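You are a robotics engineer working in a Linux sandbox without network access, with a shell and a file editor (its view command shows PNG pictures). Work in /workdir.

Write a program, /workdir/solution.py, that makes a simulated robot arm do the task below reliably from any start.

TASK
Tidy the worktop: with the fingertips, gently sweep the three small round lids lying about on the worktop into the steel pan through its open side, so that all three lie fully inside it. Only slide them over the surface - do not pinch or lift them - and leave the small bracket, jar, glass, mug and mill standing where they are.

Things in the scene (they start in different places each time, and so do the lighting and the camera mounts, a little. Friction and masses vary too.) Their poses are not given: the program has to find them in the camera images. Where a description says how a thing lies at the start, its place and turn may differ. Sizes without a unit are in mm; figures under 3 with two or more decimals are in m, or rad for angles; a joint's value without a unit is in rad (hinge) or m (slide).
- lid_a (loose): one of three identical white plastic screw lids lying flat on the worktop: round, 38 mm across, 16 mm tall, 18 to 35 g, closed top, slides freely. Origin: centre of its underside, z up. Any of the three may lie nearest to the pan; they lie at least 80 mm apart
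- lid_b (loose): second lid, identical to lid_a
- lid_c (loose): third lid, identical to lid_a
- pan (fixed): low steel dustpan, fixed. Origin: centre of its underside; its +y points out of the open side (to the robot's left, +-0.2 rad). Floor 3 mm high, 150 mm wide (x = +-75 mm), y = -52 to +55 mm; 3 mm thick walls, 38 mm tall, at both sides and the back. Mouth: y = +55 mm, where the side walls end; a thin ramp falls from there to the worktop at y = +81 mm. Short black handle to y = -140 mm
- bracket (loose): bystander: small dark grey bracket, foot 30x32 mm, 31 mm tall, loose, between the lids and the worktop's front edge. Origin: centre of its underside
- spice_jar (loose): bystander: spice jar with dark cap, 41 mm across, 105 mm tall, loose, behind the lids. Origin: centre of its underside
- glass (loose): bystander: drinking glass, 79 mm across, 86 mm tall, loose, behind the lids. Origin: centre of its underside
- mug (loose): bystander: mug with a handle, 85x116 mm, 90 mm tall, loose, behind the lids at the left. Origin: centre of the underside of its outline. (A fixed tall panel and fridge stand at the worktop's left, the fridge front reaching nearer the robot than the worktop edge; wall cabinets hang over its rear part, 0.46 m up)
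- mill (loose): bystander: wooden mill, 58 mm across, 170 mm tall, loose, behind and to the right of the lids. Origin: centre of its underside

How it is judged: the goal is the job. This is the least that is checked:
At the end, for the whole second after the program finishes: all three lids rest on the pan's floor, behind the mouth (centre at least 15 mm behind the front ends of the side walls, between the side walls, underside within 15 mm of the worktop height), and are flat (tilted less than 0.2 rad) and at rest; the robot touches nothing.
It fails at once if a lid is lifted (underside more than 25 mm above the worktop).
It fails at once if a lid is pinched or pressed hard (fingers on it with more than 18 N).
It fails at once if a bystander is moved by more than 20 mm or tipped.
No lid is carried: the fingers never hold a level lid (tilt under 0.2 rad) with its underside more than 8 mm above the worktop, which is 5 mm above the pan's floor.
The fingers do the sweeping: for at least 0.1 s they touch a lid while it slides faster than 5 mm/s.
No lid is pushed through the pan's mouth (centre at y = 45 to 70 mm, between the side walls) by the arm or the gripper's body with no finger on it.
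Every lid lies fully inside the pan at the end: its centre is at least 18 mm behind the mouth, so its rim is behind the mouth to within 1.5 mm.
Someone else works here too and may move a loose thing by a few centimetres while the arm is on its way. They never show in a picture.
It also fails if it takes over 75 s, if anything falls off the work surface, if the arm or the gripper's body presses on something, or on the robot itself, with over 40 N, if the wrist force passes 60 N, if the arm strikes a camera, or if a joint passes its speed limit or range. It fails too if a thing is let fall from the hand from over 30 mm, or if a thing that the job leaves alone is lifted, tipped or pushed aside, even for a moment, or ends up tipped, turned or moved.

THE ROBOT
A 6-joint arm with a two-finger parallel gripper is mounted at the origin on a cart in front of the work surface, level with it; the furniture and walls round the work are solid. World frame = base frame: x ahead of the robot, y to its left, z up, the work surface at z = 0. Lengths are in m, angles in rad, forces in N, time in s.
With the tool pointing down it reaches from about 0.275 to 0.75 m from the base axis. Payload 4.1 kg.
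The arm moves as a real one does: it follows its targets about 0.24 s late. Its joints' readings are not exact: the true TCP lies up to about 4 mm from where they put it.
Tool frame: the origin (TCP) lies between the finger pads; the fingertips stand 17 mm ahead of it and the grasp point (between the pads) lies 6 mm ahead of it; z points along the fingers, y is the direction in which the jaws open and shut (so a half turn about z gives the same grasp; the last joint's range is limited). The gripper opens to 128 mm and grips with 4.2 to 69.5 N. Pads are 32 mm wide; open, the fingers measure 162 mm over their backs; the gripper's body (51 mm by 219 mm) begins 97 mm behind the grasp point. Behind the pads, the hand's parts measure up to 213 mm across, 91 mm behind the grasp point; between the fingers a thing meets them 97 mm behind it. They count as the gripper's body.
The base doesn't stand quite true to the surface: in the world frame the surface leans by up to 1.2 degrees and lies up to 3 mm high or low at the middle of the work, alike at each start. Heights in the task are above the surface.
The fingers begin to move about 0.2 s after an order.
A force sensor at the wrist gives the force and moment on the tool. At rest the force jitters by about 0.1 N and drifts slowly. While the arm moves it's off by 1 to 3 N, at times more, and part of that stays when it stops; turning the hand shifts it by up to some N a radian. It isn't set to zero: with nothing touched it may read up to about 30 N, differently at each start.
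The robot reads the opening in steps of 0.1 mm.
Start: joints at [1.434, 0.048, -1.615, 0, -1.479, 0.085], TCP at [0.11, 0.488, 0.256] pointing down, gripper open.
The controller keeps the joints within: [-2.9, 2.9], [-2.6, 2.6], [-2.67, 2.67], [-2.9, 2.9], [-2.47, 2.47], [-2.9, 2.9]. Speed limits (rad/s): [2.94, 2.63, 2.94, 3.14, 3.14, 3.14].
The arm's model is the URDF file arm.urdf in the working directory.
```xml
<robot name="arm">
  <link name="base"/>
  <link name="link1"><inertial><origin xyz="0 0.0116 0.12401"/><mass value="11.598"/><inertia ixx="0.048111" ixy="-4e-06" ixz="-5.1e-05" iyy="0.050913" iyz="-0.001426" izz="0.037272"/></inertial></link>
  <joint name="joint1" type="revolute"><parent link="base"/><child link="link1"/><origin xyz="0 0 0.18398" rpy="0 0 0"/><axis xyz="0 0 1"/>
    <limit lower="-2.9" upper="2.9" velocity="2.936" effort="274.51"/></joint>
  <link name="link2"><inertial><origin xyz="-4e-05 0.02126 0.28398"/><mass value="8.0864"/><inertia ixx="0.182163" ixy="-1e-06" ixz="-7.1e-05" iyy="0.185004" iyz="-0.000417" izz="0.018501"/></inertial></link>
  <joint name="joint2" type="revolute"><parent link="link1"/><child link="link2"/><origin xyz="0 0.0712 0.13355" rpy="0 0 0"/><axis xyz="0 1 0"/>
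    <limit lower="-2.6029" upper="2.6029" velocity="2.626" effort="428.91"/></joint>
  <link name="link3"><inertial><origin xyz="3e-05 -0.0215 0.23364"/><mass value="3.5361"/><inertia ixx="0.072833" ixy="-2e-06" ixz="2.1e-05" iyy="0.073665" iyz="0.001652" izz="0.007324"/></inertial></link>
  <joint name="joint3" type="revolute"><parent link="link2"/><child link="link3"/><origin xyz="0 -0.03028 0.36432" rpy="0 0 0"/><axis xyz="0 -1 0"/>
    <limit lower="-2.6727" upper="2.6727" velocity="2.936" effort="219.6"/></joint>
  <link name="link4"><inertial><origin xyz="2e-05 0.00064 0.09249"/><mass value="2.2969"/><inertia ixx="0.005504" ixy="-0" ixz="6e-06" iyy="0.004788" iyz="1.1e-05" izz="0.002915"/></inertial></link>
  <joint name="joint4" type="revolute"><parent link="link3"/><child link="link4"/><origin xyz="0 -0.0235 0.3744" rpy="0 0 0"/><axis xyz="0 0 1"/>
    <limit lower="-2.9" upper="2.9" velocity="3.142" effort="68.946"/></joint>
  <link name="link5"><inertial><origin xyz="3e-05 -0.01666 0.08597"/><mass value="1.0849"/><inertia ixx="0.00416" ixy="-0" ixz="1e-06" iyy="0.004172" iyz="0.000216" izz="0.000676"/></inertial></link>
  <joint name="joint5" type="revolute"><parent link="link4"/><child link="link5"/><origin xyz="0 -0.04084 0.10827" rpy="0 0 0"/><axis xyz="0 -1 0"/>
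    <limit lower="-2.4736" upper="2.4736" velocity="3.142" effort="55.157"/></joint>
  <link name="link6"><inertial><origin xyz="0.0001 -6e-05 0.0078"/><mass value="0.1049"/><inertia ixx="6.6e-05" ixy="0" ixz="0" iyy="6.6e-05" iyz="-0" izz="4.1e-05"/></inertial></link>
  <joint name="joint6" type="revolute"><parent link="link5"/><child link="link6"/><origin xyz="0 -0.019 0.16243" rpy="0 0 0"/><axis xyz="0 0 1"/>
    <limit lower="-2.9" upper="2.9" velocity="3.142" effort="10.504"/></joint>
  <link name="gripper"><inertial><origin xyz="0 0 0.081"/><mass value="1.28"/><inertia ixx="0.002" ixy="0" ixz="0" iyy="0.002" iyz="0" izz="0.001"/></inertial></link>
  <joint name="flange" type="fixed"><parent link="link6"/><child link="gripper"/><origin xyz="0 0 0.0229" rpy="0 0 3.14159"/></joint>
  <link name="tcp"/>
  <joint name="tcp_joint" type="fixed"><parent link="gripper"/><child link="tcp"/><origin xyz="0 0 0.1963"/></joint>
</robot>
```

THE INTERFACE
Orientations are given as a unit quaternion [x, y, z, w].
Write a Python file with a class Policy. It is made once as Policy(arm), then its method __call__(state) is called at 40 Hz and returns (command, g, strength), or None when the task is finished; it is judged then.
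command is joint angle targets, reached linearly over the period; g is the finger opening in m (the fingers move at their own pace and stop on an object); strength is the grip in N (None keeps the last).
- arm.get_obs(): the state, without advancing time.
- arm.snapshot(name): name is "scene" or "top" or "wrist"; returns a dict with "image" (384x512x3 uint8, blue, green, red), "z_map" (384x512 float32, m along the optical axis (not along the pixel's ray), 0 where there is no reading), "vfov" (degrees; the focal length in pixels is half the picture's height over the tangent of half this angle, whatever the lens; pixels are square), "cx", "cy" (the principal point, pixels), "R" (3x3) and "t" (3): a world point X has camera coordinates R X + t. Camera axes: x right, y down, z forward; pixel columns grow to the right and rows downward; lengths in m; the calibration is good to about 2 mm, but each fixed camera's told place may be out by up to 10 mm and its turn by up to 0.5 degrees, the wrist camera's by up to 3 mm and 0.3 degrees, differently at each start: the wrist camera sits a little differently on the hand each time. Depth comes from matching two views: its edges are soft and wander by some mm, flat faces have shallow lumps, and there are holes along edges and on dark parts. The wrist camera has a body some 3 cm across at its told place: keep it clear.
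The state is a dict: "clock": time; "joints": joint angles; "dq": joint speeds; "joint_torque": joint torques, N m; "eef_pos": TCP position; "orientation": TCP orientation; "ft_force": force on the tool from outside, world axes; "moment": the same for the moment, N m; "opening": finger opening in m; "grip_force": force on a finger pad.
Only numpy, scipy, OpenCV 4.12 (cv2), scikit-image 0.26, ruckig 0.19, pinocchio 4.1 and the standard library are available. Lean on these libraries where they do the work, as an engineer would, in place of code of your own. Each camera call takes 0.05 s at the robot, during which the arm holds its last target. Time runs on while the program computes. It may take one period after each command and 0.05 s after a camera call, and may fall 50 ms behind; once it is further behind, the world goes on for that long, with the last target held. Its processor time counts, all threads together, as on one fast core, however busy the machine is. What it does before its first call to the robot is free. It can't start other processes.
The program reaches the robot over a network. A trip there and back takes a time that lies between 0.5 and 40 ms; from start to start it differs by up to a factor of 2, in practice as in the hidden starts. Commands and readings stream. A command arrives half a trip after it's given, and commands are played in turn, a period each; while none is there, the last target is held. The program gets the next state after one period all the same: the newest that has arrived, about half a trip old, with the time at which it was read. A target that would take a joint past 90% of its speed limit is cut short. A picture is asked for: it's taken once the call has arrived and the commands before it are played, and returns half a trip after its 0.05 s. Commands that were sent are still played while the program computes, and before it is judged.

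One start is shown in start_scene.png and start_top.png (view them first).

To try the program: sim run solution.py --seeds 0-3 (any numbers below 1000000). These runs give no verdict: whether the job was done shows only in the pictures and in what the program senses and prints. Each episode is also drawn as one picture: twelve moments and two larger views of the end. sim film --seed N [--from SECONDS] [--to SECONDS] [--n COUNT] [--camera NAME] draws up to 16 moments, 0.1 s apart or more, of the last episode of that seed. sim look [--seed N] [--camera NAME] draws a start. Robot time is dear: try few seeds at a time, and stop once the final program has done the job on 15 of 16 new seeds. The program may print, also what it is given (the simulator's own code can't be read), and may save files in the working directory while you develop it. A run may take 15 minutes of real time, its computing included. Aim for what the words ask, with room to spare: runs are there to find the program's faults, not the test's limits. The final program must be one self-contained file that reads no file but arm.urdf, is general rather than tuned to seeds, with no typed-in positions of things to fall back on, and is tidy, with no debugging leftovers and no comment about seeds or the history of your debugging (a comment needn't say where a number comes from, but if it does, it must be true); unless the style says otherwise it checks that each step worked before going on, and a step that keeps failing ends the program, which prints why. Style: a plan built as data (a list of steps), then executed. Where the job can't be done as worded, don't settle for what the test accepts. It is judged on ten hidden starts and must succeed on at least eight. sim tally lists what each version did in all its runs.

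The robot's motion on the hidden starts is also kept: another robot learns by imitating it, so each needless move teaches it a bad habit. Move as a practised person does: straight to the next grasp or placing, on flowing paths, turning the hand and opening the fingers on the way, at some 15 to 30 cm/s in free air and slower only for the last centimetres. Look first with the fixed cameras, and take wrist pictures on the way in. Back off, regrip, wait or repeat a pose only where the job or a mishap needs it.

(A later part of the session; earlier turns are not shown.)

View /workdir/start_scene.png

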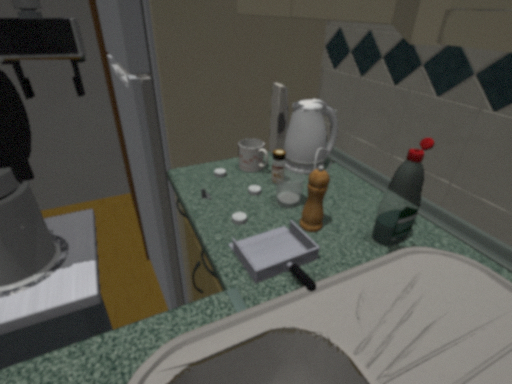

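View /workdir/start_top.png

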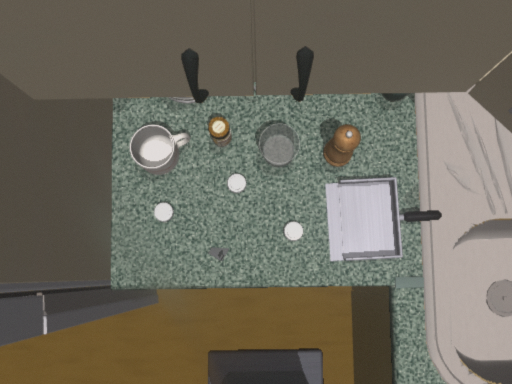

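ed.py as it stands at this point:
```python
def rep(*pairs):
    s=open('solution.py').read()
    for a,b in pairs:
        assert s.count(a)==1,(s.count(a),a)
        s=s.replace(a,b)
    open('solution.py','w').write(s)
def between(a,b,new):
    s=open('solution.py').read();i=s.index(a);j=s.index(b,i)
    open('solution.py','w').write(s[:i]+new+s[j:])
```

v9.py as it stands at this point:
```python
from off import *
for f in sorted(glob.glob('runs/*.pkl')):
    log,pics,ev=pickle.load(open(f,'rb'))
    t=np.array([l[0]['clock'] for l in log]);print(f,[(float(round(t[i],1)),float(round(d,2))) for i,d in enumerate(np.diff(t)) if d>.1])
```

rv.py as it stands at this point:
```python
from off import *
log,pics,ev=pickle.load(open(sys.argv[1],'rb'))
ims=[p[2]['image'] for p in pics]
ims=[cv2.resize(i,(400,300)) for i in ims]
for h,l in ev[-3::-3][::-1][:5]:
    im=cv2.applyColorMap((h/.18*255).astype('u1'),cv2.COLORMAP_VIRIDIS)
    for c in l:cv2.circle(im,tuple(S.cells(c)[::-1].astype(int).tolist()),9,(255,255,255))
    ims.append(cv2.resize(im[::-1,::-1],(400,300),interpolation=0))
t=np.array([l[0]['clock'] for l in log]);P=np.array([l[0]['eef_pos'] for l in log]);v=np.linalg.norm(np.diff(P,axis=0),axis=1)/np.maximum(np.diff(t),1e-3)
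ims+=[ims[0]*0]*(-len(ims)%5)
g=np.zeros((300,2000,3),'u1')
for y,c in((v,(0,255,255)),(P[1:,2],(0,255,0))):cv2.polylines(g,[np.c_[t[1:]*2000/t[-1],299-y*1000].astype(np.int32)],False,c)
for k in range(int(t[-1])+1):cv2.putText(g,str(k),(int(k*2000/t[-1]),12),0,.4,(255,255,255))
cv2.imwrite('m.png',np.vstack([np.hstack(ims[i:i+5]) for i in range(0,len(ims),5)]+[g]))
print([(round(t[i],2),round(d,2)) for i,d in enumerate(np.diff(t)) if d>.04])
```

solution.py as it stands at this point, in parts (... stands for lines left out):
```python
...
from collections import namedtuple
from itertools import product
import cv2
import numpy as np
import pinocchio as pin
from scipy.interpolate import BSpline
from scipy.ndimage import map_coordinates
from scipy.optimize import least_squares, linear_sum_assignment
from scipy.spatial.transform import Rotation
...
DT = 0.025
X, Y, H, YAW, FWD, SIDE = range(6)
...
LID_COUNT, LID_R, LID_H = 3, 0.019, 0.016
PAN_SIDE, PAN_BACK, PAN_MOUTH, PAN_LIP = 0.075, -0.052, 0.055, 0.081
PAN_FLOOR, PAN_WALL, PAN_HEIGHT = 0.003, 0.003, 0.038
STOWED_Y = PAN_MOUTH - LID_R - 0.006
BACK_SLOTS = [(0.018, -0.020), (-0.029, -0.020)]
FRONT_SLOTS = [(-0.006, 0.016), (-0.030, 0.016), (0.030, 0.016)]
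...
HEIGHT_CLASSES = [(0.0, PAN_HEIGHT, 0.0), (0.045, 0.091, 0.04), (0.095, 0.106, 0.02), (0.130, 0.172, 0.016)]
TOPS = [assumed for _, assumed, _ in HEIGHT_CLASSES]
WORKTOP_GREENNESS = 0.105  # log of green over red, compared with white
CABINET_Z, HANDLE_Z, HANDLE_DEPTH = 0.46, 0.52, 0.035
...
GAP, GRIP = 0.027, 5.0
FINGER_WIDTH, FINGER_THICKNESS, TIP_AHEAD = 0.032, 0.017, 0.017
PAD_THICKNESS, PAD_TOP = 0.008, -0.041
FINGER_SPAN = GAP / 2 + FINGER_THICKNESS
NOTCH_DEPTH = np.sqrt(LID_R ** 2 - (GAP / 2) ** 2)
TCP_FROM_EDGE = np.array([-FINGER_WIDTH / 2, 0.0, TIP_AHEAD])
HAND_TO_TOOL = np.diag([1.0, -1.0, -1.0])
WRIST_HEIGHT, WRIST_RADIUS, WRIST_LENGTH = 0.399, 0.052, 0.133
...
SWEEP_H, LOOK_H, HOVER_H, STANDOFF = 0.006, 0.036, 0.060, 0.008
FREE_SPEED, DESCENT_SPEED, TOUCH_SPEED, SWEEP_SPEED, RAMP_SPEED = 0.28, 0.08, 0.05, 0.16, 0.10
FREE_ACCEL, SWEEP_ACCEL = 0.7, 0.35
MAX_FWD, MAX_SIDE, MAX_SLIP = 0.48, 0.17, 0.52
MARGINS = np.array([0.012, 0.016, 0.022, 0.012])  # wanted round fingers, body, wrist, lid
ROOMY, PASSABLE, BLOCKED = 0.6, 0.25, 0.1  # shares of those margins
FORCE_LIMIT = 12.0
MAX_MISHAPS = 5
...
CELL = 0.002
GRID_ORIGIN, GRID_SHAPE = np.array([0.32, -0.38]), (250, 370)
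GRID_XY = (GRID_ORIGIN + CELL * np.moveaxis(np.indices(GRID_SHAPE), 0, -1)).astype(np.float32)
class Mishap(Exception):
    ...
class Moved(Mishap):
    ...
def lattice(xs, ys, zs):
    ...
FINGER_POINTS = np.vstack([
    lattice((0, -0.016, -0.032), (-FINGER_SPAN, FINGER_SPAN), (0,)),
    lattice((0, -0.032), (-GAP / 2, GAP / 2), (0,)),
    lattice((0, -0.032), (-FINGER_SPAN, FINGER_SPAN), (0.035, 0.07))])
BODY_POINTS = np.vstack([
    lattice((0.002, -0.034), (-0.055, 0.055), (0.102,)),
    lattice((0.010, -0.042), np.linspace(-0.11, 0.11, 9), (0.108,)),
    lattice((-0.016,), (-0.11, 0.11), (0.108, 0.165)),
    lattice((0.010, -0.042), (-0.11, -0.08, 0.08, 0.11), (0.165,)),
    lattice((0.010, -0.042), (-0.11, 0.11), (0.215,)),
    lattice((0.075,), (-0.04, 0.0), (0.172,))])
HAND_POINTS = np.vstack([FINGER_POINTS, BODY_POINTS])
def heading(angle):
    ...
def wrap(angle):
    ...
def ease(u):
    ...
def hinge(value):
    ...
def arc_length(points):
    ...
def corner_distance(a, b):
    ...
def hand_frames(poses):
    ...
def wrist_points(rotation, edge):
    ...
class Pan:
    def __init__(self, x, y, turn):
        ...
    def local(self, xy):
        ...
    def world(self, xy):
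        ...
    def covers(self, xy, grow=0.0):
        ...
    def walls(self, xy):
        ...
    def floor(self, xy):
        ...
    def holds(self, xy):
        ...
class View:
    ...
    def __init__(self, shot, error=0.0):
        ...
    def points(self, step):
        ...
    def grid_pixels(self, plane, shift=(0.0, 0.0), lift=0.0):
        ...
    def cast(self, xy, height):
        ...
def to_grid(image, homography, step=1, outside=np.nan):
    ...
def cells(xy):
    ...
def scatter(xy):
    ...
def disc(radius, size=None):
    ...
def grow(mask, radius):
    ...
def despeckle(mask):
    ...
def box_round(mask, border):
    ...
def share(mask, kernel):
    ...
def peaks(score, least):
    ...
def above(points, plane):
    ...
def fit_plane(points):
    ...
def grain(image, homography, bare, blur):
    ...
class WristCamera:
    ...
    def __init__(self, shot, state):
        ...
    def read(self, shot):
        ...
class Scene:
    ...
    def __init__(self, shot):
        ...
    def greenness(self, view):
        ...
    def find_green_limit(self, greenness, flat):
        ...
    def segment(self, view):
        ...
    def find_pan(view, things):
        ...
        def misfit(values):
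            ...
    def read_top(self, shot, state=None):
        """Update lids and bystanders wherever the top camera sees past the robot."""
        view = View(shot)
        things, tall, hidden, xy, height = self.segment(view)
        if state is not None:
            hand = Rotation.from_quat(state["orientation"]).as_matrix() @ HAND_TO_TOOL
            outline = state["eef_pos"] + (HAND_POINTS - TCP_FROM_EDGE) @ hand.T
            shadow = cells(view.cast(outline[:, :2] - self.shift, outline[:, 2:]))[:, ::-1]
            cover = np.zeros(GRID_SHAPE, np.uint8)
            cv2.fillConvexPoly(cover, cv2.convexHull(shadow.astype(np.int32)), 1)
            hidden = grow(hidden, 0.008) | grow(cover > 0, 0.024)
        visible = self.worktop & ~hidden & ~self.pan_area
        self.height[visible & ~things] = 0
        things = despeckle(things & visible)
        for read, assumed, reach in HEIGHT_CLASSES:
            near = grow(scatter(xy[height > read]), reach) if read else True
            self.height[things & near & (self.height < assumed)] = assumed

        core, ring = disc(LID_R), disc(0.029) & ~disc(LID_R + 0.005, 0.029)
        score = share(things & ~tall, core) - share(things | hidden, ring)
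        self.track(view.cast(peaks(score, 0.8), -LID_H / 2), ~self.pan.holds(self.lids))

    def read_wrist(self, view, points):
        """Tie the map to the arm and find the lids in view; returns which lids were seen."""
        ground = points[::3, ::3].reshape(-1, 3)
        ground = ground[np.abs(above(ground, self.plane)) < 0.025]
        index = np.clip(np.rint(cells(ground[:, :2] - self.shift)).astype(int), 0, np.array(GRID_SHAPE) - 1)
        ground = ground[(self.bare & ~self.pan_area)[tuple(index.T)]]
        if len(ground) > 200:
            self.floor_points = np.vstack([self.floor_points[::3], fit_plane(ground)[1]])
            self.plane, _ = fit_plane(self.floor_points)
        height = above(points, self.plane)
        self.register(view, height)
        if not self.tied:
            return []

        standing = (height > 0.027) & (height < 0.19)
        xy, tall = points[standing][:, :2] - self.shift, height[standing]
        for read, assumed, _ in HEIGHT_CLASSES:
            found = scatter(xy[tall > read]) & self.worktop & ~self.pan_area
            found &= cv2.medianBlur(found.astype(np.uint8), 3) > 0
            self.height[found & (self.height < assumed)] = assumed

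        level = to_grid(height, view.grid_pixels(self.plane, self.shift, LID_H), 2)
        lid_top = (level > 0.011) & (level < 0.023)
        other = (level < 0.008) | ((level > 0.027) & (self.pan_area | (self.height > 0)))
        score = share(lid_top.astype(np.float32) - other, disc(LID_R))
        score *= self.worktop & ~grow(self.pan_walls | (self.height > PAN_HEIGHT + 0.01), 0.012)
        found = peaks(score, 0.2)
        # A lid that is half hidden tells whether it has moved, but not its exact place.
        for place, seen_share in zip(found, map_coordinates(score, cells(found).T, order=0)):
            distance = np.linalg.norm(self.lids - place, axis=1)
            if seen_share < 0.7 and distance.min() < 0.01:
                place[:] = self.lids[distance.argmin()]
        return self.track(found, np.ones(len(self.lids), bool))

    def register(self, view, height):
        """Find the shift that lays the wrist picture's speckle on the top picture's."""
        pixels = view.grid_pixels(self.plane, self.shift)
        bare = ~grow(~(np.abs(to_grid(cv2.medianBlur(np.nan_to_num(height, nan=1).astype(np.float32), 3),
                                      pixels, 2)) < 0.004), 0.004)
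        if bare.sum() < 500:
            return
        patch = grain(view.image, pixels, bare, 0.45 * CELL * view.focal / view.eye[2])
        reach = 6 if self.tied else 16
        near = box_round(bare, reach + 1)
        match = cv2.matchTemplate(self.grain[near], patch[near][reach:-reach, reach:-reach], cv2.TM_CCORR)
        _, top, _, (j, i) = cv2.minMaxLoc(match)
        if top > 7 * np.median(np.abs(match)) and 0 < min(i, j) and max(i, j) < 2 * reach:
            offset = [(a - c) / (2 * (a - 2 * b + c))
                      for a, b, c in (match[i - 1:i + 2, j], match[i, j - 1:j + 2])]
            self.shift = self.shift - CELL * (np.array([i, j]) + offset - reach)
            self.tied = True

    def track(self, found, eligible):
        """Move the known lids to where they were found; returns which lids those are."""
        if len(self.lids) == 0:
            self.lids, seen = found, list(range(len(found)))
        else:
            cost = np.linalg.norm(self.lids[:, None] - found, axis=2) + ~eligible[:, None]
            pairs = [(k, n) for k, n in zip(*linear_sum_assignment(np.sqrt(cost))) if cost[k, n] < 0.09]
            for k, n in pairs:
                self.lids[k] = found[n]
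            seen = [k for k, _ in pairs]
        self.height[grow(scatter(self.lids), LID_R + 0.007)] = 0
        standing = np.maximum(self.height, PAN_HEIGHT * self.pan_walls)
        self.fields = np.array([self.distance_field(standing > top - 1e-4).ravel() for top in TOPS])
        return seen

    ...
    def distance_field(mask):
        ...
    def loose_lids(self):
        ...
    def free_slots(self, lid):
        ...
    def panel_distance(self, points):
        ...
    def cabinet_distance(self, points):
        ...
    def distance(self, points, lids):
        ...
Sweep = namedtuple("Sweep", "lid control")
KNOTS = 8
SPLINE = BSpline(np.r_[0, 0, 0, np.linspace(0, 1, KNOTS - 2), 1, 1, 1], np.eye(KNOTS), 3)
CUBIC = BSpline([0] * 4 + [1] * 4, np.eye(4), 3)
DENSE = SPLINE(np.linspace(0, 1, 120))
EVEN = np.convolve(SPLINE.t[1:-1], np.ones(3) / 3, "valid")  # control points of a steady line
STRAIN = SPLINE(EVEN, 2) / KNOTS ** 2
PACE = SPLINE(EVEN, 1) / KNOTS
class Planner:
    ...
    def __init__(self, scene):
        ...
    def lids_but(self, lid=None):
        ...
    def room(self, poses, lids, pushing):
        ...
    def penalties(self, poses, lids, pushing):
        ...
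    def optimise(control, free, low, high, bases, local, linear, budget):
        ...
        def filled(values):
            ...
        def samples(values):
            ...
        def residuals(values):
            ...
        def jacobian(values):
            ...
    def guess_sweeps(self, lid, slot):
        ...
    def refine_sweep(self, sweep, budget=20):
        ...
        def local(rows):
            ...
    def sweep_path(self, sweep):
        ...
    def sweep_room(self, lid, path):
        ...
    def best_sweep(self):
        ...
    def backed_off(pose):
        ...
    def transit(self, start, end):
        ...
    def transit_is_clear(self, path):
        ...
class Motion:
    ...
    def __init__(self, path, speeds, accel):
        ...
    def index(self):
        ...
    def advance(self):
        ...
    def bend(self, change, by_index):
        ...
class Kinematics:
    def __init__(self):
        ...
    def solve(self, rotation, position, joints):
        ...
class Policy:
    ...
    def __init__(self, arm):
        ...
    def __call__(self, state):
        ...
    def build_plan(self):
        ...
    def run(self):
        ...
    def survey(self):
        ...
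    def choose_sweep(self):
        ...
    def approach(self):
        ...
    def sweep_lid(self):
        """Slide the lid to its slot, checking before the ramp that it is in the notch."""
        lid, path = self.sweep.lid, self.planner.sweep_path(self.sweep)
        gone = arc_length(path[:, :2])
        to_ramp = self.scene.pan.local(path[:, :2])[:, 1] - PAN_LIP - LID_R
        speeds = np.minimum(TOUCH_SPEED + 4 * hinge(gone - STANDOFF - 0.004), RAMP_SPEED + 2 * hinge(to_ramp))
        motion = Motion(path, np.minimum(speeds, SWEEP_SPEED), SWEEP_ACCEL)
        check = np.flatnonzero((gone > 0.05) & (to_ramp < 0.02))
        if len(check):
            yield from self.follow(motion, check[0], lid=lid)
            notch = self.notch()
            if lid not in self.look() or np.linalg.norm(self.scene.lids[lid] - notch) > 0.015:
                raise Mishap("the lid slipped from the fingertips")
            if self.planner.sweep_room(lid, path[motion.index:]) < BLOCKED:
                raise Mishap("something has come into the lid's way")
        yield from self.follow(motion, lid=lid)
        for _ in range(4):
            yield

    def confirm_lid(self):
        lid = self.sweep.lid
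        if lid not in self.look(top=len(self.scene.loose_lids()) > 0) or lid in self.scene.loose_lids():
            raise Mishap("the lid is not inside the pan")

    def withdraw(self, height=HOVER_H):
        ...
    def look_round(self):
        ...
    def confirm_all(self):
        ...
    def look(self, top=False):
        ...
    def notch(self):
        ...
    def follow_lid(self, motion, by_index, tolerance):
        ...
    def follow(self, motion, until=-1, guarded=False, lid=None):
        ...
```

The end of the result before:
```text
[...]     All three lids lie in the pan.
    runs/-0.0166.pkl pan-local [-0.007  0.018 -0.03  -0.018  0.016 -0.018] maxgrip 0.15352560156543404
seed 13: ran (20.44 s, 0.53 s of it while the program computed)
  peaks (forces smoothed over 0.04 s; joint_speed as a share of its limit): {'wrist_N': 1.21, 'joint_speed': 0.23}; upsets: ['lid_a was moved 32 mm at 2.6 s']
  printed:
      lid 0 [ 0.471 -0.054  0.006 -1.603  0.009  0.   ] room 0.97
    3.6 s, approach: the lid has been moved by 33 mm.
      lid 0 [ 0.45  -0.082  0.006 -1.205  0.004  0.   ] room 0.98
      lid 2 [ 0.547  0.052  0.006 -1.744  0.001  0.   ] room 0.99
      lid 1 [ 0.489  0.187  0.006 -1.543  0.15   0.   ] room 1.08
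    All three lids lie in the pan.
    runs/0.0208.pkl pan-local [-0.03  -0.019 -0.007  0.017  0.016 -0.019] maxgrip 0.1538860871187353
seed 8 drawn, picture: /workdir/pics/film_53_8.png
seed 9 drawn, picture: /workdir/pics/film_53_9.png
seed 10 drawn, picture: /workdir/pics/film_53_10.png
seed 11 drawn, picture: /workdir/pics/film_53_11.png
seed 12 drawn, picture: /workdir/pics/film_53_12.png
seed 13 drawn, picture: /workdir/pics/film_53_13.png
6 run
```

```bash
cd /workdir; python3 - <<'E'
from ed import *
rep(("        self.track(view.cast(peaks(score, 0.8), -LID_H / 2), ~self.pan.holds(self.lids))\n","        self.track(view.cast(peaks(score, 0.8), -LID_H / 2), self.pan.holds(self.lids))\n"),
('''    def track(self, found, eligible):
        """Move the known lids to where they were found; returns which lids those are."""''','''    def track(self, found, unlikely=0):
        """Move the known lids to where they were found; returns which lids those are."""'''),
("""            cost = np.linalg.norm(self.lids[:, None] - found, axis=2) + ~eligible[:, None]
            pairs = [(k, n) for k, n in zip(*linear_sum_assignment(np.sqrt(cost))) if cost[k, n] < 0.09]
            for k, n in pairs:
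                self.lids[k] = found[n]
            seen = [k for k, _ in pairs]
""","""            cost = np.sqrt(np.linalg.norm(found[:, None] - self.lids, axis=2)) + unlikely
            matched, seen = linear_sum_assignment(cost)
            self.lids[seen] = found[matched]
"""),
("self.lids, seen = found, list(range(len(found)))","self.lids, seen = found, range(len(found))"),
("        return seen\n","        return list(seen)\n"),
("""            notch = self.notch()
            if lid not in self.look() or np.linalg.norm(self.scene.lids[lid] - notch) > 0.015:
""","""            notch = self.notch()
            if lid not in self.look():
                self.scene.lids[lid] = self.sweep.control[0, :2]
            if np.linalg.norm(self.scene.lids[lid] - notch) > 0.015:
"""),
("""        if lid not in self.look(top=len(self.scene.loose_lids()) > 0) or lid in self.scene.loose_lids():
""","""        if lid not in self.look(top=len(self.scene.loose_lids()) > 0):
            self.scene.lids[lid] = self.sweep.control[0, :2]
        if lid in self.scene.loose_lids():
"""),
)
between("        found = peaks(score, 0.2)","    def register",'''        peak_places, found = peaks(score, 0.2), []
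        for place, seen_share in zip(peak_places, map_coordinates(score, cells(peak_places).T, order=0)):
            # A half-hidden lid shows whether it has been moved, but not its exact place.
            distance = np.linalg.norm(self.lids - place, axis=1)
            if seen_share > 0.7 or 0.01 < distance.min() < 0.05:
                found.append(place)
            elif distance.min() <= 0.01:
                found.append(self.lids[distance.argmin()])
        return self.track(np.reshape(found, (-1, 2)))

''')
E
sed -i 's/^class Policy(Policy):/class Policy(Policy):/' fault.py; (cat solution.py dbg.txt; sed -n '/^class Policy(Policy)/,$p' fault.py) > f2.py; mv f2.py fault.py
python3 v9.py | grep -E '0.0034|0.0051|0.0208|0.0026|0.0166'; sim run fault.py --seeds 7-7 | tail -14 | cut -c1-170; python3 rv.py runs/0.0208.pkl >/dev/null
```

View /workdir/m.png

```text
runs/-0.0034.pkl [(0.0, 1.97), (6.3, 0.13), (8.0, 0.28), (11.8, 0.13), (13.5, 0.18)]
runs/-0.0051.pkl [(0.0, 0.99), (4.1, 0.12), (5.4, 0.13), (7.1, 0.29), (8.8, 0.13), (12.2, 0.25)]
runs/-0.0166.pkl [(0.0, 0.35), (3.1, 0.13), (6.4, 0.19), (12.0, 0.22)]
runs/0.0026.pkl [(0.0, 0.53), (3.7, 0.15), (4.3, 0.12), (5.7, 0.15), (7.8, 0.18), (12.9, 0.23)]
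runs/0.0208.pkl [(0.0, 0.38), (3.6, 0.17), (7.2, 0.17), (12.3, 0.18)]
      lid 1 [ 0.499  0.163  0.006 -1.49   0.096  0.001] room 1.01
    14.21 look h=0.036  seen [1] d [0.0, 0.0, -0.3, -1.9, 0.0, 0.0] shift [-4.9  0.5] pl [  1.6 -12.3  -3.5] map+- 19 0
    16.97 look h=0.006  seen [] d [0.0, 0.0, 0.0, 0.0, 0.0, 0.0] shift [-5.2  1.7] pl [  1.3 -12.4  -3.3] map+- 0 0
    17.0 s, sweep_lid: the lid slipped from the fingertips.
    17.84 look h=0.090 top seen [] d [0.0, 0.0, 0.3, 1.9, 0.0, 0.0] shift [-5.5  1.8] pl [  1.4 -11.5  -3.4] map+- 194 140
      lid 1 [ 0.498  0.163  0.006 -1.384  0.093  0.003] room 0.43
    19.52 look h=0.036  seen [1] d [0.0, 0.0, 0.3, -1.5, 0.0, 0.0] shift [-4.9  0.4] pl [  1.4 -12.1  -3.5] map+- 17 0
    22.05 look h=0.006  seen [1] d [0.0, 0.0, -0.4, -1.0, 0.0, 0.0] shift [-5.1  1.7] pl [  1.1 -12.8  -3.2] map+- 0 0
    23.38 look h=0.009  seen [2, 0, 1] d [0.1, -0.3, -0.1, -4.7, 0.1, -1.8] shift [-5.5  2.9] pl [  0.9 -11.6  -3.1] map+- 0 0
    24.18 look h=0.060  seen [2, 1, 0] d [-0.2, 0.0, -0.3, -2.7, -0.2, 0.2] shift [-5.5  2.5] pl [  1.1 -10.5  -3.1] map+- 0 0
    All three lids lie in the pan.
    runs/-0.0172.pkl pan-local [-0.029 -0.019 -0.006  0.018  0.018 -0.019] maxgrip 0.1872923305180585
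seed 7 drawn, picture: /workdir/pics/film_54_7.png
1 run
```

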